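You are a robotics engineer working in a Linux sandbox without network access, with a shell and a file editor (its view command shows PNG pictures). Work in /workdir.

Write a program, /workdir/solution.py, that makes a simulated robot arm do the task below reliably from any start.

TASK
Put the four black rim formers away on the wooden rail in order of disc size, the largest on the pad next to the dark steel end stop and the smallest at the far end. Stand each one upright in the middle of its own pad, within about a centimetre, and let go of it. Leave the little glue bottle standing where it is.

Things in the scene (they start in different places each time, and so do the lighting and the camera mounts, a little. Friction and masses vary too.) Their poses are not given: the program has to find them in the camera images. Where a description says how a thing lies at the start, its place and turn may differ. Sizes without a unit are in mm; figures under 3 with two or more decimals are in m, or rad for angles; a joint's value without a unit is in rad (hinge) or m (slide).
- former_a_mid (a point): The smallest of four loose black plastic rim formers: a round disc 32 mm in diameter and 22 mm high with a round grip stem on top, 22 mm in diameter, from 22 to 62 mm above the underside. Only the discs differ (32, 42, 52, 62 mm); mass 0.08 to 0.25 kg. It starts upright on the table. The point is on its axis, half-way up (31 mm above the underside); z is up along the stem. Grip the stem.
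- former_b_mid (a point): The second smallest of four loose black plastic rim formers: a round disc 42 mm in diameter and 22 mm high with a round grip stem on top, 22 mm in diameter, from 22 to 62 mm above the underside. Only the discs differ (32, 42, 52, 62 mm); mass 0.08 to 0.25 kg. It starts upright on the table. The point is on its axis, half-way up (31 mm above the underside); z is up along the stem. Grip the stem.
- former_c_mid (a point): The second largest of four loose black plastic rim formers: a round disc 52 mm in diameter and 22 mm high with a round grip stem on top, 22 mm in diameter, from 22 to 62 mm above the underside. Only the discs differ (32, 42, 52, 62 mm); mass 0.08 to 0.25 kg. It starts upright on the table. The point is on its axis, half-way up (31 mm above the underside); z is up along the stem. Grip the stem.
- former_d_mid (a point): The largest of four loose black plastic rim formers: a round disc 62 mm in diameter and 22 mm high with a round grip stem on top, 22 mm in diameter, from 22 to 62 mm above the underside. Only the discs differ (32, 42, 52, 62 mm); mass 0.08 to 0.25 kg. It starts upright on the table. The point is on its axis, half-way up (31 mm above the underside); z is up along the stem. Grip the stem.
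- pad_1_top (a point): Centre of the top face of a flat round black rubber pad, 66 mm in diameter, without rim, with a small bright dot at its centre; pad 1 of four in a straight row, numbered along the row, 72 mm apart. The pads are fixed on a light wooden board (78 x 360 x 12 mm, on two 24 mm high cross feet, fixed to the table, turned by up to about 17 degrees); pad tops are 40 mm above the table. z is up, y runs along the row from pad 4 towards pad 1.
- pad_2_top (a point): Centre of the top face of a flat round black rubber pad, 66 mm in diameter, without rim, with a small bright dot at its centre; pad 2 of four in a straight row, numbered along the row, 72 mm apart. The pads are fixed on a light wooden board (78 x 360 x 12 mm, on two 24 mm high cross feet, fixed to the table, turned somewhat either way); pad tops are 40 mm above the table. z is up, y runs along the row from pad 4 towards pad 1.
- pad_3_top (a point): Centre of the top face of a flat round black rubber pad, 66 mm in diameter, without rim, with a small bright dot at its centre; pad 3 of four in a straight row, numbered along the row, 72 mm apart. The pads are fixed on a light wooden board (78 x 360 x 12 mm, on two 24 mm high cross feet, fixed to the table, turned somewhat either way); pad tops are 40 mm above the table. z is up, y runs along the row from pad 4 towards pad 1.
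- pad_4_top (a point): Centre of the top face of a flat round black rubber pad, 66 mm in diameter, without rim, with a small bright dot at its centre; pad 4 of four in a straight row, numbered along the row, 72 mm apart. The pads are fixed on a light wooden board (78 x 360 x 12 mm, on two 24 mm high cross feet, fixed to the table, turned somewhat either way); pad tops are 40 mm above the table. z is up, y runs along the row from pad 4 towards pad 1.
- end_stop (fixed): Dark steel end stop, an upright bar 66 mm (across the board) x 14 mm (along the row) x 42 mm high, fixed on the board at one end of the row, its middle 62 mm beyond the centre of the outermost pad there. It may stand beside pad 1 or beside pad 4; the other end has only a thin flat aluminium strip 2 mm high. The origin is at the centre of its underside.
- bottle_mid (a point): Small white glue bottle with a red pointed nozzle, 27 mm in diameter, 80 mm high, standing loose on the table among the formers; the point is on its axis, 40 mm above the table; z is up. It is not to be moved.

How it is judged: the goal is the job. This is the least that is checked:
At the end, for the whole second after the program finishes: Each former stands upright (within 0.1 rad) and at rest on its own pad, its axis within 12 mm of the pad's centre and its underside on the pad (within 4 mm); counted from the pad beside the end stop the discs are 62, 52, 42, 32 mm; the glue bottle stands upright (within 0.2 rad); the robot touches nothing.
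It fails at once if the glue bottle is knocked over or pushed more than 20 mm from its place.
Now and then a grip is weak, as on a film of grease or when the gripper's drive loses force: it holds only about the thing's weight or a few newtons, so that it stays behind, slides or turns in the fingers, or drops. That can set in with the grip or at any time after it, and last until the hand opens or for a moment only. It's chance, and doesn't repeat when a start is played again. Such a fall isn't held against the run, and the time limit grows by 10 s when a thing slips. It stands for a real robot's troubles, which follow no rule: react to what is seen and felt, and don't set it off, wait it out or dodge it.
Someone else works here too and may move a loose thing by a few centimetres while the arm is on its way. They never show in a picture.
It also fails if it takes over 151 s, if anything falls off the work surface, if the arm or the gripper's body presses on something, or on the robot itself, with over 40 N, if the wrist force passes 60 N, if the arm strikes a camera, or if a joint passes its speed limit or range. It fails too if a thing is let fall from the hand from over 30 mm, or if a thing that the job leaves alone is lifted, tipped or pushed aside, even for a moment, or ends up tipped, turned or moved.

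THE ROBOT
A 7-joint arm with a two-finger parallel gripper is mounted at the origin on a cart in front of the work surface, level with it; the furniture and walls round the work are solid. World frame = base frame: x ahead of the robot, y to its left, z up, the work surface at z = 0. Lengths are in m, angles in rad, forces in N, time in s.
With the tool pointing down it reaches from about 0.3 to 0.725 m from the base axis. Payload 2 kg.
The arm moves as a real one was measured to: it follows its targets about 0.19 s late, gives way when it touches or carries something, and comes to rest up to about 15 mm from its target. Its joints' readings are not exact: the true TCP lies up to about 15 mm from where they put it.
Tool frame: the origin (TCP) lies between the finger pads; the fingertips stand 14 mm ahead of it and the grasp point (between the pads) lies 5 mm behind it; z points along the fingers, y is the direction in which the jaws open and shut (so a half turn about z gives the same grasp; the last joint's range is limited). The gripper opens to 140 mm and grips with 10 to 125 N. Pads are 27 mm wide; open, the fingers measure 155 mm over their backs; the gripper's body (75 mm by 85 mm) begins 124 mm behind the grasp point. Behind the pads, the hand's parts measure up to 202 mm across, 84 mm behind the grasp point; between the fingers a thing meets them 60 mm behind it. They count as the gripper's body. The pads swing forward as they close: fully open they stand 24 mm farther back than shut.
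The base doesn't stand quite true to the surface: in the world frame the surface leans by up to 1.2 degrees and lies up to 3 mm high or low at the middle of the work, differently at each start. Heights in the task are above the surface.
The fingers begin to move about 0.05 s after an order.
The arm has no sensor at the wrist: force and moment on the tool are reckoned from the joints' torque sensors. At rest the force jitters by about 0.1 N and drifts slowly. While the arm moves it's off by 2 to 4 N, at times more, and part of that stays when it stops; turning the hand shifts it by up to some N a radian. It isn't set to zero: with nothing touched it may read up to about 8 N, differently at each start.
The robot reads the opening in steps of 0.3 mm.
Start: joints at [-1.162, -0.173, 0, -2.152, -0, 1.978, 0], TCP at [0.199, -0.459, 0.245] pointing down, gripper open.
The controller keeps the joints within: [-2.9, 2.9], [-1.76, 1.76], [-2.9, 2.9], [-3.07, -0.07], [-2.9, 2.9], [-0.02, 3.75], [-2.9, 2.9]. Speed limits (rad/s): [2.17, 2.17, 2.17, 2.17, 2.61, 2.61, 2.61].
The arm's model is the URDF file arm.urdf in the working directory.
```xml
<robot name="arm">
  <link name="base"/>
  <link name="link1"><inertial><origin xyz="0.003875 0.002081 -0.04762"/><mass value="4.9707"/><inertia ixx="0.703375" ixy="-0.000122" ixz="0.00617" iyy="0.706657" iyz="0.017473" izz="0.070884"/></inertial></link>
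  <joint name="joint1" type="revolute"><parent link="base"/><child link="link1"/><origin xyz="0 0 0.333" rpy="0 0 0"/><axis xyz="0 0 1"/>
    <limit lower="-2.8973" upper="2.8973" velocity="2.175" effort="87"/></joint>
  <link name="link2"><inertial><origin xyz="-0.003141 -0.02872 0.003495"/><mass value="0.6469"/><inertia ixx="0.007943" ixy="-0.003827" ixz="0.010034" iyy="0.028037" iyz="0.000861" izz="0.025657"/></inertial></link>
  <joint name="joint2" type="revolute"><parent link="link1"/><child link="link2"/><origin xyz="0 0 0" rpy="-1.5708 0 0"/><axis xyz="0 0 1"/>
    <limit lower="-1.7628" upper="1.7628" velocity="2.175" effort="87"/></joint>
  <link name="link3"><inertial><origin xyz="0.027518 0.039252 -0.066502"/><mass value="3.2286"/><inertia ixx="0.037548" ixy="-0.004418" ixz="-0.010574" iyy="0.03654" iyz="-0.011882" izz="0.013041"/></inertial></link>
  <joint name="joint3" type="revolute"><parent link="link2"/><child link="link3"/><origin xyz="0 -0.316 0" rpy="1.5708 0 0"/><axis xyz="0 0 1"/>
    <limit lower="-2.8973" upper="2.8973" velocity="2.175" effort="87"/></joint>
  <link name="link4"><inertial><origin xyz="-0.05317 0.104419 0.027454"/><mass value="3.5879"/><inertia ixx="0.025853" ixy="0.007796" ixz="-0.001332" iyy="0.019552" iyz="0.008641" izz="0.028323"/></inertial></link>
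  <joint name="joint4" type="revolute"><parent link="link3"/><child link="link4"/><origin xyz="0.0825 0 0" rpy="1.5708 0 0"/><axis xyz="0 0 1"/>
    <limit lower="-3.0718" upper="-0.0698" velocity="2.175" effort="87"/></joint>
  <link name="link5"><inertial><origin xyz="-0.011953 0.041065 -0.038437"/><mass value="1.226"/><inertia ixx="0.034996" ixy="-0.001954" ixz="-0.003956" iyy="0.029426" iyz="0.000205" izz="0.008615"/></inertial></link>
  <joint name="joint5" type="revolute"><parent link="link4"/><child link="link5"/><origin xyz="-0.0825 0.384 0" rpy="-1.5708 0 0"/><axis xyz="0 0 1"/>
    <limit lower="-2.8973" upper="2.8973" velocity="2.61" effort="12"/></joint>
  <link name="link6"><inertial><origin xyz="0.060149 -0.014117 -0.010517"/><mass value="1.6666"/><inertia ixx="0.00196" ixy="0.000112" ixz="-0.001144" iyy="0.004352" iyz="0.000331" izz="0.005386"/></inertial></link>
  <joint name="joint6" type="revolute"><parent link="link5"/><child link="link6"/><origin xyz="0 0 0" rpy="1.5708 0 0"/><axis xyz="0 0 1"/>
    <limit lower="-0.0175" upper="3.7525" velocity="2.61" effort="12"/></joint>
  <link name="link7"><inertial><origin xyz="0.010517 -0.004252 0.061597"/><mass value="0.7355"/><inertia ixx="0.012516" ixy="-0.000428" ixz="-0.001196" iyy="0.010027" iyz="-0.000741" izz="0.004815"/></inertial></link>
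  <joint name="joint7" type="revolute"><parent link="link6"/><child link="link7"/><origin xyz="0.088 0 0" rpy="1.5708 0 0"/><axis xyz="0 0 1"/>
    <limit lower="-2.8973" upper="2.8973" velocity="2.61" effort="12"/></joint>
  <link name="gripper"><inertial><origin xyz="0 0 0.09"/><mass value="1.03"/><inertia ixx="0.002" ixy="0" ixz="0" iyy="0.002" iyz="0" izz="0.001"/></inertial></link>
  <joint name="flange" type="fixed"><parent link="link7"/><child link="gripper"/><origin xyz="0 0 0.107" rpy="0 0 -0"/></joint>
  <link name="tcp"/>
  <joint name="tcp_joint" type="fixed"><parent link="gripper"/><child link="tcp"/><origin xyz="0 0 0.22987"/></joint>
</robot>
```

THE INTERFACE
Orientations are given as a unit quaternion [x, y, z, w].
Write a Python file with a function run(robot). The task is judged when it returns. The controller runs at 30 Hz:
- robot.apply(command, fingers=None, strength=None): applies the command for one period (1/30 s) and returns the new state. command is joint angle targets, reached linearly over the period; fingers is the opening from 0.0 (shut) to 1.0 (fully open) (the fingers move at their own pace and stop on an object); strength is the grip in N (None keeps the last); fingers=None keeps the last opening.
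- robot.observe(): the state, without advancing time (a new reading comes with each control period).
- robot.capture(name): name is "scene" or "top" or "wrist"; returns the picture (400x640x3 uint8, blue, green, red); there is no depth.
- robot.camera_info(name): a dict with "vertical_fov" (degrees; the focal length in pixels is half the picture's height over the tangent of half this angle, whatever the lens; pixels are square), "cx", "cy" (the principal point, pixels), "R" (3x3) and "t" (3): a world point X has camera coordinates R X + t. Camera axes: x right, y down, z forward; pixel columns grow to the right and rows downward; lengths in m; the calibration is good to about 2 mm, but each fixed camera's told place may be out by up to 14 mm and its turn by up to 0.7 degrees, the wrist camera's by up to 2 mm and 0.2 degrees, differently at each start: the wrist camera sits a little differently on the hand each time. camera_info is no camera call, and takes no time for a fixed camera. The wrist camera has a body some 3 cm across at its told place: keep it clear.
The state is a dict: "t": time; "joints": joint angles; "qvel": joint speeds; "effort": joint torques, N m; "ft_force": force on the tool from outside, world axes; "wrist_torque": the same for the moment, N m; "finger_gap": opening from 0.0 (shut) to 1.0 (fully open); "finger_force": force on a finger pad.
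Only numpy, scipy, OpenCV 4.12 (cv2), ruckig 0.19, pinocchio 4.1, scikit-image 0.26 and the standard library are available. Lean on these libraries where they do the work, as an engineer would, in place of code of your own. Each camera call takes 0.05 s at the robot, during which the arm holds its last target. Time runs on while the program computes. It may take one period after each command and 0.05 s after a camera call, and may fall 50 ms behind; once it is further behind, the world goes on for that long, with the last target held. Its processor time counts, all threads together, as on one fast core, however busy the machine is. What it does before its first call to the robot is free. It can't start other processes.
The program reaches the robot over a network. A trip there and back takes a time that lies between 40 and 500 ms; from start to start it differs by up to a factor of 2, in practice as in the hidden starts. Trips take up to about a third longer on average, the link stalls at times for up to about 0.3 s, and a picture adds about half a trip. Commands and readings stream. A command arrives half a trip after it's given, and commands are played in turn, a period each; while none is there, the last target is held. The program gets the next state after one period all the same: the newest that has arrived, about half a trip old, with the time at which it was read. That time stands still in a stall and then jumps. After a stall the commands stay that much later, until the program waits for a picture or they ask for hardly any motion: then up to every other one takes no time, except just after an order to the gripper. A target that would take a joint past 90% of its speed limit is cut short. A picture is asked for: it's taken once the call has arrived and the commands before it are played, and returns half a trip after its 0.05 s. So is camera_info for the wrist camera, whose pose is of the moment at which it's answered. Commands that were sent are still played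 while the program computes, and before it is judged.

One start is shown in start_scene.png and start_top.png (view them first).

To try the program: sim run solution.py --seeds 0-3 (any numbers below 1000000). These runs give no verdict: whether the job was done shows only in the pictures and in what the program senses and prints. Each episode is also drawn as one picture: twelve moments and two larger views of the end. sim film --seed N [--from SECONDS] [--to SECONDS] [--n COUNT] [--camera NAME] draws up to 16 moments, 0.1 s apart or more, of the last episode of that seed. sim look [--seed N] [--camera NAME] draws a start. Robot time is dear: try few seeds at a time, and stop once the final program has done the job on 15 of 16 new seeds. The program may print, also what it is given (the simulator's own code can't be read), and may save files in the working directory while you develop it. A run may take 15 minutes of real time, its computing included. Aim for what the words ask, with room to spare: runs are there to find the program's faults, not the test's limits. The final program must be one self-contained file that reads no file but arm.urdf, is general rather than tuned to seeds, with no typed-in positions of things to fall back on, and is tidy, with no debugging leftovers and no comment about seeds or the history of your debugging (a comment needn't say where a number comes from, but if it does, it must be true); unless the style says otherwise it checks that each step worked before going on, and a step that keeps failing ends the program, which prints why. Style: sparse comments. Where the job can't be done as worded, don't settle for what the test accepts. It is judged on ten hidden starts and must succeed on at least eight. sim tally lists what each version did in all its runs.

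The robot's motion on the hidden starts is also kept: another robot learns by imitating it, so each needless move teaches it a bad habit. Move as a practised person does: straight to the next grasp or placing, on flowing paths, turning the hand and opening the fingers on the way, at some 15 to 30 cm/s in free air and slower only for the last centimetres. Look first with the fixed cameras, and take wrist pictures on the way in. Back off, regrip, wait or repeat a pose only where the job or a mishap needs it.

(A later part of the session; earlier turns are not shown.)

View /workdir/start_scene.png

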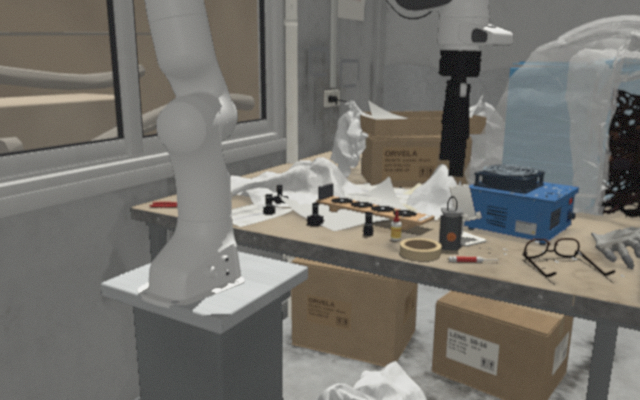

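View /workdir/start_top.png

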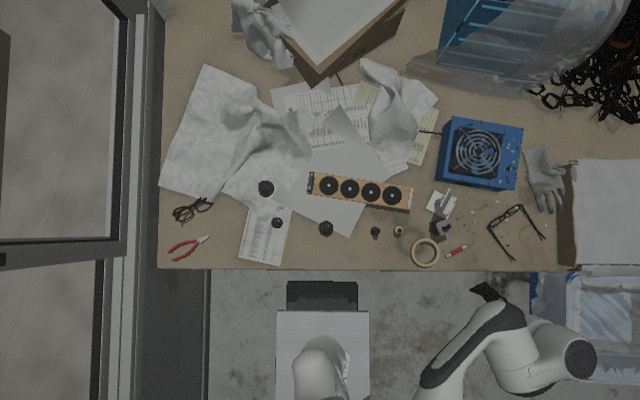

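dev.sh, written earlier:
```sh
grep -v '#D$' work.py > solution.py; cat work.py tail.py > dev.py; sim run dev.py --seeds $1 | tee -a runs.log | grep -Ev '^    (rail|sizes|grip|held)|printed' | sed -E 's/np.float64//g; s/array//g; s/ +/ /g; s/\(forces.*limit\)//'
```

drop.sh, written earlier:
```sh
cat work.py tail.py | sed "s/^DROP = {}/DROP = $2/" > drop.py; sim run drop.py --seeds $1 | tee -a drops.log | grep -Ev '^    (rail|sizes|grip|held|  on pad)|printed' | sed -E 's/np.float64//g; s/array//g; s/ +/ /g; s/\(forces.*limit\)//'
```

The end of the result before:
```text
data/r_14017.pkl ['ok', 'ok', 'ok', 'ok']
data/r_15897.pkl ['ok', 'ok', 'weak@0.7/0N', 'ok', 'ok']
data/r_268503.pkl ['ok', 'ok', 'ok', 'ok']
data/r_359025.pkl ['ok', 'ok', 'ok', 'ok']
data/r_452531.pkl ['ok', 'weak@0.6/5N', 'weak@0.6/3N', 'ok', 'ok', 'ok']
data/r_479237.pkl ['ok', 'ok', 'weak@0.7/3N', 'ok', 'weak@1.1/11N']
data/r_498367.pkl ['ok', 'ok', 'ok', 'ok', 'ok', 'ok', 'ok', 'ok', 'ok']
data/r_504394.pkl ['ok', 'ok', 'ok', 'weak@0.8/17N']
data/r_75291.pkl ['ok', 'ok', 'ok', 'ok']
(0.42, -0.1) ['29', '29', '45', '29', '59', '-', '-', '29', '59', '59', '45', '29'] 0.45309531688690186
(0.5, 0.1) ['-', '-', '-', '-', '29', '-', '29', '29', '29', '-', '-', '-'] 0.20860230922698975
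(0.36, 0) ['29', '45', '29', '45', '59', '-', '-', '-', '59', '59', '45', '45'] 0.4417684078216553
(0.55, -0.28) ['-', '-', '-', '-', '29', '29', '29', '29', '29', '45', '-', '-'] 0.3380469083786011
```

```bash
cd /workdir && cat work.py
```

```bash
cd /workdir && cat tail.py dev.sh drop.sh ed.py show.py; sim tally
```

```text
"""Stand the four rim formers on the rail's pads, the largest beside the end stop."""
from dataclasses import dataclass, replace
from itertools import product

import cv2
import numpy as np
import pinocchio as pin
from scipy.interpolate import BPoly
from scipy.ndimage import map_coordinates, maximum_filter, uniform_filter1d
from scipy.optimize import least_squares, linear_sum_assignment

cv2.setNumThreads(1)

DT = 1 / 30
UP = np.array([0.0, 0.0, 1.0])
RADII = (0.031, 0.026, 0.021, 0.016)  # by size, counted from the end stop
DISC_H, FORMER_H, STEM_R = 0.022, 0.062, 0.011
STEP_H, STEP_IN, BAND_H, BAND_R = 0.012, 0.003, (0.030, 0.055), 0.0118  # the disc's shoulder and the stem's bands, from pictures
PAD_R, PAD_H, PITCH, BOARD = 0.033, 0.040, 0.072, (0.360, 0.078)
STOP_OFFSET, STOP_H = 0.062, 0.078
BOTTLE_R, BOTTLE_H = 0.014, 0.080
STROKE, TIP = 0.140, 0.014
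REACH = (0.28, 0.76)
MAP_CORNER, MAP_SHAPE, MAP_CELL = np.array([0.26, -0.51]), (180, 340), 0.003

OPEN, NARROW, GRIP_FORCE, WEAK_FORCE = 0.062, 0.04, 40.0, 9.0
GRIP_H = 0.049  # TCP above a former's underside
SPEED, ACCEL, TURN_RATES = 0.27, 0.6, np.array([0.55, 0.55, 0.9])
TRIES = 8

# The arm as springs, dampers and dry friction, fitted to logged moves.
FLANGE_SPRING, FLANGE_DAMPER = np.repeat([500.0, 18.0], 3), np.repeat([41.0, 2.2], 3)
JOINT_SPRING = np.array([31.0, 26, 97, 34, 48, 26, 5.5])
JOINT_DAMPER = np.array([4.8, 8.1, 9.6, 7.7, 5.1, 2.1, 0.8])
JOINT_FRICTION = np.array([1.05, 1.2, 0.97, 1.1, 1.0, 0.7, 0.38])
FLANGE, DEAD_TIME = 0.249, 0.12

# The open hand as spheres (x, y, z, radius, side of the finger) in the tool frame.
FINGER = ((0.032, 0.002, 0.014), (0.036, -0.025, 0.016), (0.045, -0.055, 0.025), (0.05, -0.1, 0.03))
HAND = np.array([(0, side * y, z, r, side) for side in (-1, 1) for y, z, r in FINGER]
                + [(0, 0, -0.17, 0.057, 0), (-0.07, -0.024, -0.21, 0.03, 0), (0, 0, -0.29, 0.075, 0)])


class Failure(Exception):
    pass


def unit(v):
    return v / np.maximum(np.linalg.norm(v, axis=-1, keepdims=True), 1e-9)


def heading(angle):
    return np.array([np.cos(angle), np.sin(angle), 0.0])


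def flat_distance(a, b):
    return np.linalg.norm(a[..., :2] - b[..., :2], axis=-1)


def circle(axis=UP, n=40):
    u = unit(np.cross(axis, [1.0, 0, 0] if abs(axis[0]) < 0.8 else [0, 1.0, 0]))
    a = np.arange(n) * 2 * np.pi / n
    return np.outer(np.cos(a), u) + np.outer(np.sin(a), np.cross(axis, u))


def pointing_down(yaw):
    return np.column_stack([heading(yaw), heading(yaw - np.pi / 2), -UP])


@dataclass
class Rail:
    centre: np.ndarray  # at the height of the pad tops
    angle: float  # of the row, pointing away from the end stop
    slope: float = 0.0

    def pad(self, i):
        return self.centre + np.multiply.outer((np.asarray(i) - 1.5) * PITCH, heading(self.angle) + self.slope * UP)

    def facing(self):
        return self.angle - np.sign(self.angle) * np.pi / 2

    def covers(self, place, margin=0.0):
        along, across, _ = np.abs((place - self.centre) @ pointing_down(self.angle))
        return along < BOARD[0] / 2 + margin and across < BOARD[1] / 2 + margin


@dataclass
class Former:
    size: int
    base: np.ndarray  # centre of the underside
    axis: np.ndarray
    score: float = 0.0
    buried: bool = False  # only the end of the stem shows above the cloth

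    @property
    def upright(self):
        return self.axis[2] > 0.9

    @property
    def middle(self):
        return self.base + FORMER_H / 2 * self.axis

    def sections(self):
        if self.buried:
            return [(STEM_R, 0.05, FORMER_H)]
        r = RADII[self.size]
        return [(r, 0.003, STEP_H), (r - STEP_IN, STEP_H, DISC_H), (STEM_R, DISC_H, FORMER_H)]


def toppled(size, place, angle, sagging):
    """A former on its side at a place, resting on its rim alone or on its stem as well."""
    tilt = np.arctan2(RADII[size] - STEM_R, FORMER_H - DISC_H) if sagging else 0.0
    axis = np.cos(tilt) * heading(angle) - np.sin(tilt) * UP
    return Former(size, place + RADII[size] * np.cos(tilt) * UP - DISC_H * axis, axis)


# ---------------------------------------------------------------- vision

def camera_pose(info):
    return pin.SE3(np.array(info["R"]), np.array(info["t"])).inverse()


class View:
    """A picture and the pose of its camera in the world."""

    def __init__(self, image, info, pose):
        self.image = image
        self.f = image.shape[0] / 2 / np.tan(np.radians(info["vertical_fov"]) / 2)
        self.c = np.array([info["cx"], info["cy"]])
        self.R, self.origin = pose.rotation.T.copy(), pose.translation.copy()
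        grey = cv2.max(cv2.max(image[..., 0], image[..., 1]), image[..., 2]).astype(np.float32)
        self.matt = cv2.morphologyEx(grey, cv2.MORPH_OPEN, np.ones((3, 3), np.uint8))
        self.raw, self.log = np.log(grey + 10), np.log(self.matt + 10)
        self.glint = self.raw - self.log
        self.bright_lines = cv2.dilate(np.minimum(self.glint / 0.5, 1), cv2.getStructuringElement(cv2.MORPH_CROSS, (3, 3)))
        self.clear = np.pad(np.ones_like(grey[1:-1, 1:-1]), 1)

    def project(self, points):
        p = (points - self.origin) @ self.R.T
        return self.f * p[..., :2] / np.maximum(p[..., 2:], 1e-3) + self.c

    def lift(self, pixel, z):
        ray = self.R.T @ np.append((pixel - self.c) / self.f, 1)
        return self.origin + ray * (z - self.origin[2]) / ray[2]

    def scale(self, point):
        return self.f / max(self.R[2] @ (point - self.origin), 0.05)

    def at(self, layer, pixels):
        return map_coordinates(layer, [pixels[..., 1], pixels[..., 0]], order=1)

    def sees(self, points):
        return self.at(self.clear, self.project(np.atleast_2d(points))) > 0.5

    def hide(self, points):
        cv2.fillConvexPoly(self.clear, cv2.convexHull(np.rint(self.project(points)).astype(np.int32)), 0)

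    def plan(self, layer, z):
        """The layer resampled on the map grid at height z."""
        K = np.array([[self.f, 0, self.c[0]], [0, self.f, self.c[1]], [0, 0, 1]])
        H = K @ self.R @ np.column_stack([[0, MAP_CELL, 0], [MAP_CELL, 0, 0], [*MAP_CORNER, z] - self.origin])
        return cv2.warpPerspective(layer.astype(np.float32), H, MAP_SHAPE[::-1], borderMode=cv2.BORDER_REPLICATE,
                                   flags=cv2.INTER_LINEAR | cv2.WARP_INVERSE_MAP)


def picture_normals(view, points, tangents):
    return unit(view.project(points + 1e-4 * tangents) - view.project(points))[:, ::-1] * [1, -1]


def outline(view, former):
    """Silhouette points relative to the former's base, and their outward normals in the picture."""
    ring, eye = circle(former.axis), view.origin - former.base
    around, scale = np.cross(former.axis, ring), view.scale(former.base)
    points, normals, hulls = [], [], []
    for r, low, high in former.sections():
        facing = ring @ eye > r
        used = np.arange(len(ring)) % (2 if r == STEM_R else 1) == 0
        rims = [used & (facing == (eye @ former.axis > low)), used & (facing == (eye @ former.axis < high))]
        ends = np.array([r * ring + level * former.axis for level in (low, high)])
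        pixels = view.project(former.base + ends)
        count = int(np.linalg.norm(np.diff(pixels.mean(axis=1), axis=0)) / (0.004 * scale))
        levels = np.outer(np.linspace(low, high, count + 2)[1:-1], former.axis)
        flanks = [r * side + levels for side in ring[facing != np.roll(facing, 1)]]
        edge = np.vstack([end[rim] for end, rim in zip(ends, rims)] + flanks)
        tangents = np.vstack([around[rim] for rim in rims] + [np.tile(former.axis, (count * len(flanks), 1))])
        normal = picture_normals(view, former.base + edge, tangents)
        outward = view.project(former.base + edge) - pixels.mean(axis=(0, 1))
        points.append(edge)
        normals.append(normal * np.sign((outward * normal).sum(axis=1, keepdims=True)))
        hulls.append(cv2.convexHull(pixels.reshape(-1, 2).astype(np.float32)))
    points, normals = np.vstack(points), np.vstack(normals)
    beyond = view.project(former.base + points) + 0.0003 * scale * normals
    keep = [all(cv2.pointPolygonTest(hull, p, False) < 0 for hull in hulls) for p in beyond.tolist()]
    return points[keep], normals[keep]


def bands(view, former):
    """The visible arcs of the two bright bands round the stem, like outline()."""
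    ring, levels = circle(former.axis, 24), BAND_H[1:] if former.buried else BAND_H
    ring = ring[ring @ (view.origin - former.base) > 1.5 * STEM_R]
    points = np.vstack([BAND_R * ring + level * former.axis for level in levels])
    tangents = np.tile(np.cross(former.axis, ring), (len(levels), 1))
    return points, picture_normals(view, former.base + points, tangents)


def match(view, former, reach, band_weight=0.5):
    """Slide the former's likeness up to `reach` m over the picture; returns the former at its best place."""
    points, normals = outline(view, former)
    pixels, scale = view.project(former.base + points), view.scale(former.base)
    n, step = int(reach * scale) + 1, max(1.2, 0.0022 * scale)

    def patches(layer, centres):
        return np.array([cv2.getRectSubPix(layer, (2 * n + 1, 2 * n + 1), c) for c in centres.tolist()])

    def mean_seen(values, centres):
        seen = patches(view.clear, centres)
        return (values * seen).sum(axis=0) / (0.7 * seen.sum(axis=0) + 0.3 * len(centres))

    inner, outer = patches(view.log, pixels - step * normals), patches(view.log, pixels + step * normals)
    stem = patches(view.log, view.project(former.base + np.outer([0.044, 0.05, FORMER_H], former.axis))).mean(axis=0)
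    # A stretch of outline that is bright on both sides may just be covered; one that is dark outside is wrong.
    edge = np.clip((outer - np.maximum(inner, stem)) / 0.45, 0, 1) - np.clip(1 - (outer - stem) / 0.25, 0, 1)
    score = mean_seen(edge, pixels + step * normals)
    arcs = view.project(former.base + bands(view, former)[0])
    if band_weight and len(arcs):
        # Seen from straight above, the bands are too thin to count on.
        aside = np.linalg.norm(np.cross(view.origin - former.base, former.axis))
        weight = band_weight if band_weight == 1 else band_weight * min(aside / 0.06, 1)
        score += weight * (mean_seen(patches(view.bright_lines, arcs), arcs) - score)
    score[np.hypot(*np.mgrid[-n:n + 1, -n:n + 1]) > n] = -1
    shift = np.array(np.unravel_index(score.argmax(), score.shape))[::-1] - n
    moved = view.lift(view.project(former.middle) + shift, former.middle[2]) - former.middle
    return replace(former, base=former.base + moved, score=float(score.max()))


def edge_offsets(view, pixels, normals, reach):
    """Distance along each normal to the strongest dark-to-bright step, and whether there is one."""
    steps = np.arange(-reach - 1.5, reach + 1.6, 0.25)
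    rays = pixels[:, None] + steps[:, None] * normals[:, None]
    log, light = view.at(view.log, rays), view.at(view.matt, rays) ** 2.2
    rise = log[:, 12:] - log[:, :-12]
    window = np.minimum(rise.argmax(axis=1)[:, None] + np.arange(15), len(steps) - 1)
    slope = np.maximum(np.diff(np.take_along_axis(light, window, axis=1), axis=1), 0) + 1e-6
    offsets = (slope * steps[window[:, 1:]]).sum(axis=1) / slope.sum(axis=1) + 0.1
    return offsets, (rise.max(axis=1) > 0.2) & (view.at(view.clear, rays).min(axis=1) > 0.5)


def ridge_offsets(view, pixels, normals, reach):
    """Distance along each normal to a thin bright line, and whether there is one."""
    steps = np.arange(-reach, reach + 0.1, 0.25)
    glint = view.at(view.glint, pixels[:, None] + steps[:, None] * normals[:, None])
    weight = np.maximum(glint - 0.6 * glint.max(axis=1, keepdims=True), 0) + 1e-9
    return weight @ steps / weight.sum(axis=1), (glint.max(axis=1) > 0.25) & (view.at(view.clear, pixels) > 0.5)


def refine(view, former, spread, use_edges=True, use_bands=True):
    """Fit the base within `spread` (x, y, z); the score is the share of the silhouette that the picture bears out."""
    fit = former
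    for reach in (2.5, 1.5):
        points, normals = outline(view, fit)
        offsets, good = edge_offsets(view, view.project(fit.base + points), normals, reach)
        good &= use_edges
        visible, edges = max(view.sees(fit.base + points).sum(), 0.6 * len(points)), good.sum()
        if use_bands:
            arcs, across = bands(view, fit)
            shifts, bright = ridge_offsets(view, view.project(fit.base + arcs), across, reach)
            points, normals = np.vstack([points, arcs]), np.vstack([normals, across])
            offsets, good = np.append(offsets, shifts), np.append(good, bright)
        if good.sum() < 6:
            return replace(former, score=0.0)
        points, normals = points[good], normals[good]
        seen = view.project(fit.base + points) + offsets[good, None] * normals

        def misfit(base):
            return ((view.project(base + points) - seen) * normals).sum(axis=1)

        base = least_squares(lambda b: np.append(np.tanh(misfit(b)), 2 * (b - former.base) / spread), fit.base,
                             x_scale=1e-3, max_nfev=5).x
        close = np.exp(-(misfit(base)[:edges] / (0.4 + 0.001 * view.scale(base))) ** 2)
        fit = replace(former, base=base, score=close.sum() / visible)
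    return fit


def dark_discs(plan, radius):
    """For each map cell, how much darker a disc there is than nearly all of its surroundings."""
    r, n = radius / MAP_CELL, int(radius / MAP_CELL) + 5
    kernel = (np.hypot(*np.mgrid[-n:n + 1, -n:n + 1]) < r - 1).astype(np.float32)
    padded = np.pad(cv2.blur(plan, (3, 3)), n, mode="edge")
    offsets = np.rint(circle(n=12)[:, :2] * (r + 2.2)).astype(int) + n
    around = np.sort(np.dstack([padded[i:i + plan.shape[0], j:j + plan.shape[1]] for i, j in offsets]))
    return around[..., 2] - cv2.filter2D(plan, -1, kernel / kernel.sum())


def dark_places(view):
    """Places on the table within reach that hold a dark blob, the most marked first."""
    plan = view.plan(np.where(view.clear > 0, view.log, np.percentile(view.log[::8, ::8], 70)), DISC_H)
    blobs = np.max([dark_discs(plan, r) for r in RADII], axis=0)
    cells = np.argwhere((blobs == maximum_filter(blobs, 13)) & (blobs > 0.3))
    places = [np.append(MAP_CORNER + cell * MAP_CELL, 0.0) for cell in sorted(cells, key=lambda c: -blobs[tuple(c)])]
    return [p for p in places if REACH[0] < np.hypot(*p[:2]) < REACH[1]]


def find_rail(view):
    raw = view.plan(view.raw, PAD_H)
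    dots = np.clip(cv2.GaussianBlur(raw, (0, 0), 0.8) - cv2.medianBlur(raw, 5), 0, 0.3)
    pads = np.clip(dark_discs(view.plan(view.log, PAD_H), PAD_R), 0, 0.6) + dots
    best, rail = 1.6, None
    for angle in np.radians(np.arange(65, 116, 1.25)):
        steps = Rail(np.zeros(3), angle).pad(range(4)) / MAP_CELL
        total = sum(cv2.warpAffine(pads, np.array([[1, 0, -j], [0, 1, -i]]), MAP_SHAPE[::-1]) for i, j, _ in steps)
        if total.max() > best:
            cell = np.array(np.unravel_index(total.argmax(), MAP_SHAPE))
< truncated lines 313-768 >
...ground(place), UP)
        self.lost.add(size)

    # Moving things

    def fly(self, goal, R, gap=OPEN):
        """Take the empty hand to a pose, first rising clear of whatever is between the fingers."""
        arm = self.arm
        clear = self.ground(arm.p)[2] + FORMER_H + TIP + 0.012
        low, start = arm.p[2] < clear, np.append(arm.p[:2], max(arm.p[2], clear))
        path = arch(start, goal, self.obstacles(), [(0.04, -TIP), (0.07, 0.03)])
        lead_in = min(0.05 / (0.05 + np.linalg.norm(goal - start)), 0.5) if low else 0.02
        arm.move(np.vstack([arm.p, path]), R, gap, first=0.08 if low else SPEED, turning=(lead_in, 0.98))

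    def locate(self, size):
        """Bring the hand over the former and find it there."""
        arm, misses = self.arm, 0
        if size == self.fumbled and flat_distance(arm.p, self.loose[size].base) < 0.025:
            view = self.look(size)
            found = self.search(view, size, 0.03)
            print("here", found)  #D
            if found is not None and found.upright and np.all(np.abs(arm.pose.actInv(found.base)[:2]) < [0.04, 0.013]):
                return view, found
        for _ in range(TRIES):
            guess, lost = self.loose[size], size in self.lost
            R = self.grip_turn(guess)
            height, beyond, aside = ((0.16, 0.01, 0), (0.22, 0.04, 0.07))[misses] if lost else (0.125, 0.015, 0)
            hover = self.ground(guess.middle) + height * UP + beyond * R[:, 0]
            hover[1] -= np.sign(hover[1]) * aside
            hover[:2] *= min(1, 0.735 / np.hypot(*hover[:2]))
            self.fly(hover, R)
            view = self.look(size)
            found = self.search(view, size, 0.25 if lost else 0.075)
            print("found", round(arm.state["t"], 1), size, guess.base, found and (found.base, round(found.score, 2), found.buried, found.axis[2]))  #D
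            if found is not None:
                self.loose[size], misses = found, 0
                self.seen.add(size)
                if flat_distance(found.middle, arm.p) < 0.09:
                    return view, found
            elif not lost:
                self.lost.add(size)
            elif misses == 0:
                misses = 1
            elif size not in self.seen and self.spares:
                self.loose[size], misses = Former(size, self.spares.pop(0), UP), 0
                self.clutter = [p for p in self.clutter if flat_distance(p, self.loose[size].base) > 0.05]
            else:
                self.fly(*arm.home)
                arm.hold(0.2)
                known = self.bottles + self.clutter + [f.base for f in self.others(size)]
                self.loose.update(find_formers(arm.look("top"), self.rail, [size], known)[0])
                misses = 0
        raise Failure(f"the {2000 * RADII[size]:.0f} mm former can't be found")

    def grasp(self, grip, R, widths=(0.017, 0.026)):
        """Go down and close; returns whether something of the right width is between the pads."""
        arm, rest = self.arm, self.arm.force
        if arm.move(descent(arm.p, grip), R, speed=0.16, last=0.04, turning=(0, 0.5), steer=True,
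                    until=lambda: arm.force[2] - rest[2] > 14):
            print("The hand met something on the way down.")
            self.clutter += [(grip + side * 0.07 * R[:, 1]) * [1, 1, 0] for side in (-1, 1)]
            return False
        arm.hold(0.07)
        arm.hold(1.2 + arm.trip, 0.0,
                 until=lambda: arm.gap < 0.012 or arm.gap < widths[1] and arm.state["finger_force"] > 3)
        if not widths[0] < arm.gap < widths[1]:
            print("The fingers did not close on the former as they should.")
            arm.hold(0.3, widths[1] + 0.036)
            return False
        return True

    def dropped(self):
        return self.arm.gap < 0.014

    def set_down(self, place, offset, slack=0.0, opening=OPEN):
        """Lower the former, `offset` from the TCP, until it is felt to stand; returns whether it did."""
        arm, rest = self.arm, self.arm.force
        goal = place - arm.R @ offset

        def pressing(force):
            return arm.force[2] - rest[2] > force

        def landed():
            return pressing(12) or pressing(3.5) and arm.speed < 0.012 and arm.pose.translation[2] > arm.p[2] + 0.005

        for _ in range(3):
            stopped = arm.move(descent(arm.p, goal - 0.03 * UP), speed=0.09, last=0.025, creep=0.035 + slack,
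                               steer=True, until=lambda: self.dropped() or landed())
            if not stopped or arm.pose.act(offset)[2] > place[2] + 0.005:
                arm.hold(arm.trip + 0.25, until=self.dropped)
                if not self.dropped() and not pressing(2.5) and stopped:
                    continue
            print("down", stopped, (arm.pose.act(offset) - place) * 1e3, (arm.p - goal) * 1e3, arm.trim * 1e3, arm.force - rest)  #D
            if self.dropped():
                return False
            arm.hold(0.23, opening)
            return True
        raise Failure("the former does not come to rest when lowered")

    def free_spots(self, size, near, gap):
        """Free places on the table within the area of the work, the nearest first."""
        spots = [self.on_table(near + r * heading(a)) for r in np.arange(0, 0.21, 0.03)
                 for a in np.arange(0, 6.28, 0.52 if r else 7)]
        return [p for p in spots if self.free(size, p) > gap and REACH[0] + 0.11 < np.hypot(*p[:2]) < REACH[1] - 0.12
                and flat_distance(p, self.work).min() < 0.15]

    def plan_stand_up(self, former):
        """The hand's pose on a toppled former's stem, and its turn and place for standing it down; or None."""
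        arm, things = self.arm, self.obstacles(former.size)
        flat = unit(former.axis * [1, 1, 0])
        side = np.cross(UP, flat)
        grip = np.append((former.base + 0.047 * former.axis)[:2], self.ground(former.middle)[2] + 0.025)
        high, spots, plans = grip + 0.11 * UP, self.free_spots(former.size, grip, 0.025)[:25], []
        for lean, sign in product(np.radians([30, 45, 60]), (-1, 1)):
            z = -np.cos(lean) * UP - np.sin(lean) * flat
            R = np.column_stack([np.cross(sign * side, z), sign * side, z])
            if room(things, grip, R, NARROW) < 0.004 or arm.travel([(high, R), (grip, R)]) == np.inf:
                continue
            for swing in np.radians([0, -50, 50, -100, 100]):
                turned = pin.exp3(swing * UP) @ pin.exp3(-side * np.pi / 2) @ R
                ends = [p - turned @ R.T @ (former.base - grip) for p in spots]
                end = next((p for p in ends if room(things, p, turned) > 0.02), None)
                if end is not None:
                    travel = arm.travel([(high, R), (end + 0.12 * UP, turned), (end, turned)])
                    plans.append((travel + 100 * max(0.015 - room(things, grip, R, NARROW), 0), grip, R, turned, end))
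        cost, *plan = min(plans, key=lambda plan: plan[0], default=[np.inf])
        return plan if cost < np.inf else None

    def stand_up(self, former):
        """Take a toppled former by the stem with the hand leaning one way, and stand it down leaning the other."""
        arm, plan = self.arm, self.plan_stand_up(former)
        if plan is None:
            return self.bring_out(former)
        grip, R, turned, end = plan
        high = grip + 0.11 * UP
        arm.move(curve(arm.p, high), R, NARROW)
        if self.grasp(grip, R):
            offset = arm.pose.actInv(former.base) * [1, 0, 1]
            if not arm.move(curve(arm.p, high - 0.04 * UP), first=0.08, until=self.dropped):
                if not arm.move(curve(arm.p, high, end + 0.12 * UP), turned, until=self.dropped):
                    arm.hold(0.3)
                    self.set_down(end + turned @ offset, offset, 0.02)
                self.lose(former.size, arm.pose.act(offset))
        arm.move(curve(arm.p, np.append(arm.p[:2], high[2] + 0.03)), first=0.08)

    def bring_out(self, former):
        """Take a toppled former by its two ends and lay it in the open, the stem pointing away from the robot."""
        arm, things, wide = self.arm, self.obstacles(former.size), 0.095
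        grip = self.ground(former.middle) + 0.021 * UP
        high, angle = grip + 0.11 * UP, np.arctan2(*former.axis[1::-1])
        spots, plans = self.free_spots(former.size, grip, 0.055), []
        for spot, quarter, aside in product(spots[:1], (-np.pi / 2, np.pi / 2), (-0.8, 0, 0.8)):
            R, turned = (pointing_down(a + quarter) for a in (angle, np.arctan2(*spot[1::-1]) + aside))
            plans.append((arm.travel([(high, R), (spot + 0.13 * UP, turned)]), R, turned, spot))
        cost, *plan = min(plans, key=lambda plan: plan[0], default=[np.inf])
        if cost == np.inf or room(things[things[:, 2] > grip[2] + 0.04], grip, plan[0], wide) < 0:
            raise Failure("a toppled former lies where the hand can't get at it")
        R, turned, spot = plan
        arm.move(curve(arm.p, high), R, wide)
        if self.grasp(grip, R, (0.055, 0.075)):
            over = spot + 0.06 * UP
            if not arm.move(curve(arm.p, high, high, high + spot - grip + 0.04 * UP, over + 0.07 * UP, over), turned,
                            first=0.08, turning=(0.3, 0.8), until=self.dropped):
                arm.hold(0.3)
                self.set_down(spot, 0.021 * UP, 0.005, wide)
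            self.lose(former.size, arm.p)
        arm.move(curve(arm.p, np.append(arm.p[:2], high[2])), first=0.08)

    def carry(self, size, offset):
        """Take the former to just above its pad; returns whether it got there."""
        arm, R = self.arm, pointing_down(self.rail.facing())
        hover = self.rail.pad(size) + (0.04 if self.rail_seen else 0.055) * UP - R @ offset
        path = arch(arm.p + 0.01 * UP, hover, self.obstacles(size), [(RADII[size], -offset[2]), (0.055, 0.03)])
        held_at = [arm.pose.translation]

        def slipping():
            if arm.gap > 0.018:
                held_at[0] = arm.pose.translation
            return self.dropped() or arm.state["finger_force"] < WEAK_FORCE and self.free(size, arm.p) > 0.045

        if not arm.move(np.vstack([arm.p, path]), R, first=0.08, turning=(0.15, 0.97), until=slipping):
            return True
        if not self.dropped():
            print("The grip has gone weak: setting the former down to take it anew.")
            self.set_down(self.on_table(arm.p), offset, 0.02)
            held_at = [arm.pose.translation]
        self.fumble(size, held_at[0])
        return False

    def fumble(self, size, place):
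        if self.dropped():
            print("The former has slipped out of the hand.")
        self.arm.hold(0.2, OPEN)
        self.lose(size, place)
        self.fumbled = size

    def put_away(self, size):
        arm = self.arm
        view, former = self.locate(size)
        self.fumbled = None
        if not former.upright:
            if not any(f.upright and flat_distance(f.base, former.middle) < 0.15 for f in self.loose.values()):
                print("The former has toppled: standing it up.")
                self.stand_up(former)
            return
        on_rail = self.rail.covers(former.base)
        if not on_rail:
            former = self.gauge(view, self.identify(view, former, [0.02, 0.02, 0.002]))
        former = refine(view, former, [0.02, 0.02, 0.002], use_edges=not on_rail)
        self.lost.discard(size)
        size, self.loose[former.size] = former.size, former
        if flat_distance(former.base, self.rail.pad(size)) < 0.006:
            return self.done(size)
        astride = arm.p[2] < former.base[2] + FORMER_H + TIP + 0.025
        if not self.grasp(former.base + GRIP_H * UP, arm.R if astride else self.grip_turn(former)):
            return self.lose(size, former.base)
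        offset = arm.pose.actInv(former.base) * [1, 0, 1]
        print("grip", arm.gap, arm.pose.actInv(former.base) * 1e3, arm.trim * 1e3)  #D
        if size in self.unsure and len(self.unsure) > 1:
            arm.move(curve(arm.p, arm.p + 0.07 * UP), first=0.08)
            size = self.identify(arm.look(), self.in_hand(size, offset), [0.01, 0.01, 0.005]).size
        if not self.carry(size, offset):
            return
        view = self.look(size, at_rail=True)
        if not self.rail_seen and not self.dropped():
            arm.move(curve(arm.p, arm.p + 0.06 * UP + 0.02 * arm.R[:, 0]))
            view = self.look(size, at_rail=True)
            if not self.rail_seen:
                self.set_down(self.rail.pad(size), offset, 0.02)
                raise Failure("the pads' dots can't be made out")
        self.check_placed(view)
        slack = 0.0
        if not self.dropped():
            offset, slack = self.check_hold(view, size, offset)
        if not self.dropped() and self.set_down(self.rail.pad(size), offset, slack):
            early = (arm.pose.act(offset) - self.rail.pad(size))[2]
            if not on_rail and early < 0.005:
                self.levels.append((former.base - early * UP, 0.004))
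            return self.done(size)
        self.fumble(size, arm.p)

    def in_hand(self, size, offset):
        return Former(size, self.arm.pose.act(offset), -self.arm.pose.rotation[:, 2])

    def check_hold(self, view, size, offset):
        """Where the former sits in the hand, and how much lower than that it may hang."""
        fits = [match(view, self.in_hand(size, offset + [0, 0, slide]), 0.012, 1.0)
                for slide in np.arange(0, 0.03, 0.005)]
        fits = [refine(view, f, [0.02, 0.02, 1e-4], use_edges=False) for f in fits if f.score > 0.5]
        if not fits:
            return offset, 0.025
        seen = min((self.arm.pose.actInv(f.base) for f in fits),
                   key=lambda p: np.linalg.norm((p - offset) / [0.003, 0.002, 0.008]))
        print("held", (self.arm.pose.actInv(fits[0].base) - offset) * 1e3, (seen - offset) * 1e3)  #D
        return np.append(seen[:2], offset[2]), 1.3 * (seen[2] - offset[2])

    def done(self, size):
        del self.loose[size]
        self.placed.add(size)
        self.unsure.discard(size)

    def run(self):
        arm, tries = self.arm, dict.fromkeys(range(4), 0)
        while self.loose:
            # One that has fallen on the rail is in the way; a toppled one needs its neighbours out of the way.
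            size = min(self.loose.values(), key=lambda f: (not f.upright, not self.rail.covers(f.base), f.size)).size
            tries[size] += 1
            if tries[size] > TRIES:
                raise Failure(f"the {2000 * RADII[size]:.0f} mm former could not be put away in {TRIES} tries")
            self.put_away(size)
            if not self.loose:
                arm.move(curve(arm.p, arm.p + 0.08 * UP), first=0.08)
                self.check_placed(arm.look())
        print("All four formers stand on their pads.")


def run(robot):
    try:
        Job(robot).run()
    except Failure as failure:
        print("Stopped:", failure)
```

```text

_run = run
DROP = {}
def run(robot):
    import pickle
    np.set_printoptions(precision=4, suppress=True, linewidth=200)
    log, pics, ref, ARM = [], [], [], []
    init = Arm.__init__
    Arm.__init__ = lambda s, r: (ARM.append(s), init(s, r))[1]
    snaps = []; inj = [0]
    JOB = []; ji = Job.__init__; Job.__init__ = lambda s, r: (ji(s, r), JOB.append(s))[0]
    cur = [None]; pa = Job.put_away; Job.put_away = lambda s, k: (cur.__setitem__(0, k), pa(s, k))[1]
    mv = Arm.move
    def move(s, *a, **k):
        snaps.append((len(log), cur[0], JOB[0].obstacles(cur[0], 0), JOB[0].obstacles(None, 0))); return mv(s, *a, **k)
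    Arm.move = move
    class W:
        def apply(s, q, f=None, st=None):
            if inj[0] > 0:
                inj[0] -= 1
                if f is None: f = 0.0 if inj[0] == 0 else None
                else: inj[0] = 0
            elif log and cur[0] in DROP and log[-1][2]['finger_force'] > 20 and flat_distance(ARM[0].p, JOB[0].rail.pad(cur[0])) < DROP[cur[0]]:
                del DROP[cur[0]]; f = 0.2; inj[0] = 6; print('INJECT', cur[0], log[-1][2]['t'], ARM[0].p)
            r = robot.apply(q, f, st); log.append((np.array(q), f, r)); ref.append(ARM[0].p.copy()); return r
        def observe(s): return robot.observe()
        def camera_info(s, n): return robot.camera_info(n)
        def capture(s, n):
            im = robot.capture(n); pics.append((n, im, robot.observe(), len(log), robot.camera_info(n) if n != 'wrist' else None)); return im
    try: _run(W())
    finally:
        worst = {}
        for (i, size, ob, allob), nxt in zip(snaps, [s[0] for s in snaps[1:]] + [len(log)]):
            for q, f, r in log[i:nxt]:
                if flat_distance(ARM[0].forward(r['joints']).translation, JOB[0].rail.pad(range(4))).min() < .008 and (r['finger_force'] < 3 or abs(r['t'] - log[i][2]['t']) < .6): continue
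                T = ARM[0].forward(r['joints']); gap = r['finger_gap'] * STROKE; held = r['finger_force'] > 3 and gap < .03
                c = {'hand': room(ob, T.translation, T.rotation, gap)}
                if held and T.rotation[2, 2] < -.99:
                    o = ob[13:] if JOB[0].rail.covers(T.translation) else ob
                    c['former'] = np.hypot((flat_distance(T.translation, o) - o[:, 3] - RADII[size]).clip(0), (T.translation[2] - GRIP_H - o[:, 2]).clip(0)).min()
                for k, v in c.items(): worst[k] = min(worst.get(k, (9,)), (round(float(v) * 1e3, 1) / 1e3, r['t']))
        print('yaws', np.round([np.arctan2(*ARM[0].forward(p[2]['joints']).rotation[1::-1, 0]) for p in pics[1:]], 1), 'clearance', worst, 'end', log[-1][2]['t'])
        key = '%d' % int(abs(robot.camera_info('top')['t'][0]) * 1e7)
        pickle.dump((log, pics, ref, ARM[0].trip), open('data/r_%s.pkl' % key, 'wb')); print('key', key, 'trip', ARM[0].trip)
grep -v '#D$' work.py > solution.py; cat work.py tail.py > dev.py; sim run dev.py --seeds $1 | tee -a runs.log | grep -Ev '^    (rail|sizes|grip|held)|printed' | sed -E 's/np.float64//g; s/array//g; s/ +/ /g; s/\(forces.*limit\)//'
cat work.py tail.py | sed "s/^DROP = {}/DROP = $2/" > drop.py; sim run drop.py --seeds $1 | tee -a drops.log | grep -Ev '^    (rail|sizes|grip|held|  on pad)|printed' | sed -E 's/np.float64//g; s/array//g; s/ +/ /g; s/\(forces.*limit\)//'
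s=open('work.py').read()
def sub(a,b,new):
    global s
    i=s.index(a);j=s.index(b,i) if b else len(s);s=s[:i]+new+s[j:]
def rep(a,b):
    global s
    assert a in s,a
    s=s.replace(a,b)
def save(): open('work.py','w').write(s)
import sys,pickle
from solution import *
from explore import fk
np.set_printoptions(precision=1,suppress=True,linewidth=200)
log,pics,ref,trip=pickle.load(open('data/r_%s.pkl'%sys.argv[1],'rb'))
ims=[cv2.putText((255*(p[1]/255)**.7).astype(np.uint8),'%.1f'%p[2]['t'],(5,20),0,.6,(0,255,0),2) for p in pics if p[0]=='wrist']
ims+=[ims[0]*0]*(-len(ims)%3)
cv2.imwrite('m.png',np.vstack([np.hstack(ims[i:i+3]) for i in range(0,len(ims),3)]))
if len(sys.argv)>2:
  for i,(q,f,s) in enumerate(log):
    if float(sys.argv[2])<s['t']<float(sys.argv[3]) and (i%int(sys.argv[4])==0 or f is not None):
        T=fk(s['joints']);print('%.2f'%s['t'],ref[i]*1e3,T.translation*1e3,T.rotation[:2,2]*1e3,s['ft_force'],'%.1f %.1f'%(s['finger_gap']*140,s['finger_force']),f if f is not None else '')
version 1, probe.py: 2 runs, on seeds 0-1; peak wrist force 0 N, highest fall 0 mm, largest shift of a thing to be left alone 0 mm
version 2, explore.py: 1 runs, on seeds 0; peak wrist force 2 N, highest fall 0 mm, largest shift of a thing to be left alone 0 mm
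version 3, dev.py: 1 runs, on seeds 0; peak wrist force 0 N, highest fall 0 mm, largest shift of a thing to be left alone 0 mm
version 4, dev.py: 1 runs, on seeds 0; peak wrist force 10 N, highest fall 0 mm, largest shift of a thing to be left alone 0 mm
version 5, dev.py: 1 runs, on seeds 27; peak wrist force 6 N, highest fall 0 mm, largest shift of a thing to be left alone 0 mm
version 6, dev.py: 2 runs, on seeds 23,27; peak wrist force 9 N, highest fall 37 mm, largest shift of a thing to be left alone 465 mm
version 7, dev.py: 2 runs, on seeds 23,36; peak wrist force 20 N, highest fall 10 mm, largest shift of a thing to be left alone 0 mm
version 8, dev.py: 4 runs, on seeds 36,40-42; peak wrist force 25 N, highest fall 0 mm, largest shift of a thing to be left alone 0 mm
version 9, dev.py: 4 runs, on seeds 40-41,43-44; peak wrist force 10 N, highest fall 0 mm, largest shift of a thing to be left alone 0 mm
version 10, drop.py: 1 runs, on seeds 44; peak wrist force 0 N, highest fall 0 mm, largest shift of a thing to be left alone 0 mm
version 11, drop.py: 1 runs, on seeds 44; peak wrist force 24 N, highest fall 66 mm, largest shift of a thing to be left alone 14 mm
The program as it stands hasn't run.
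```

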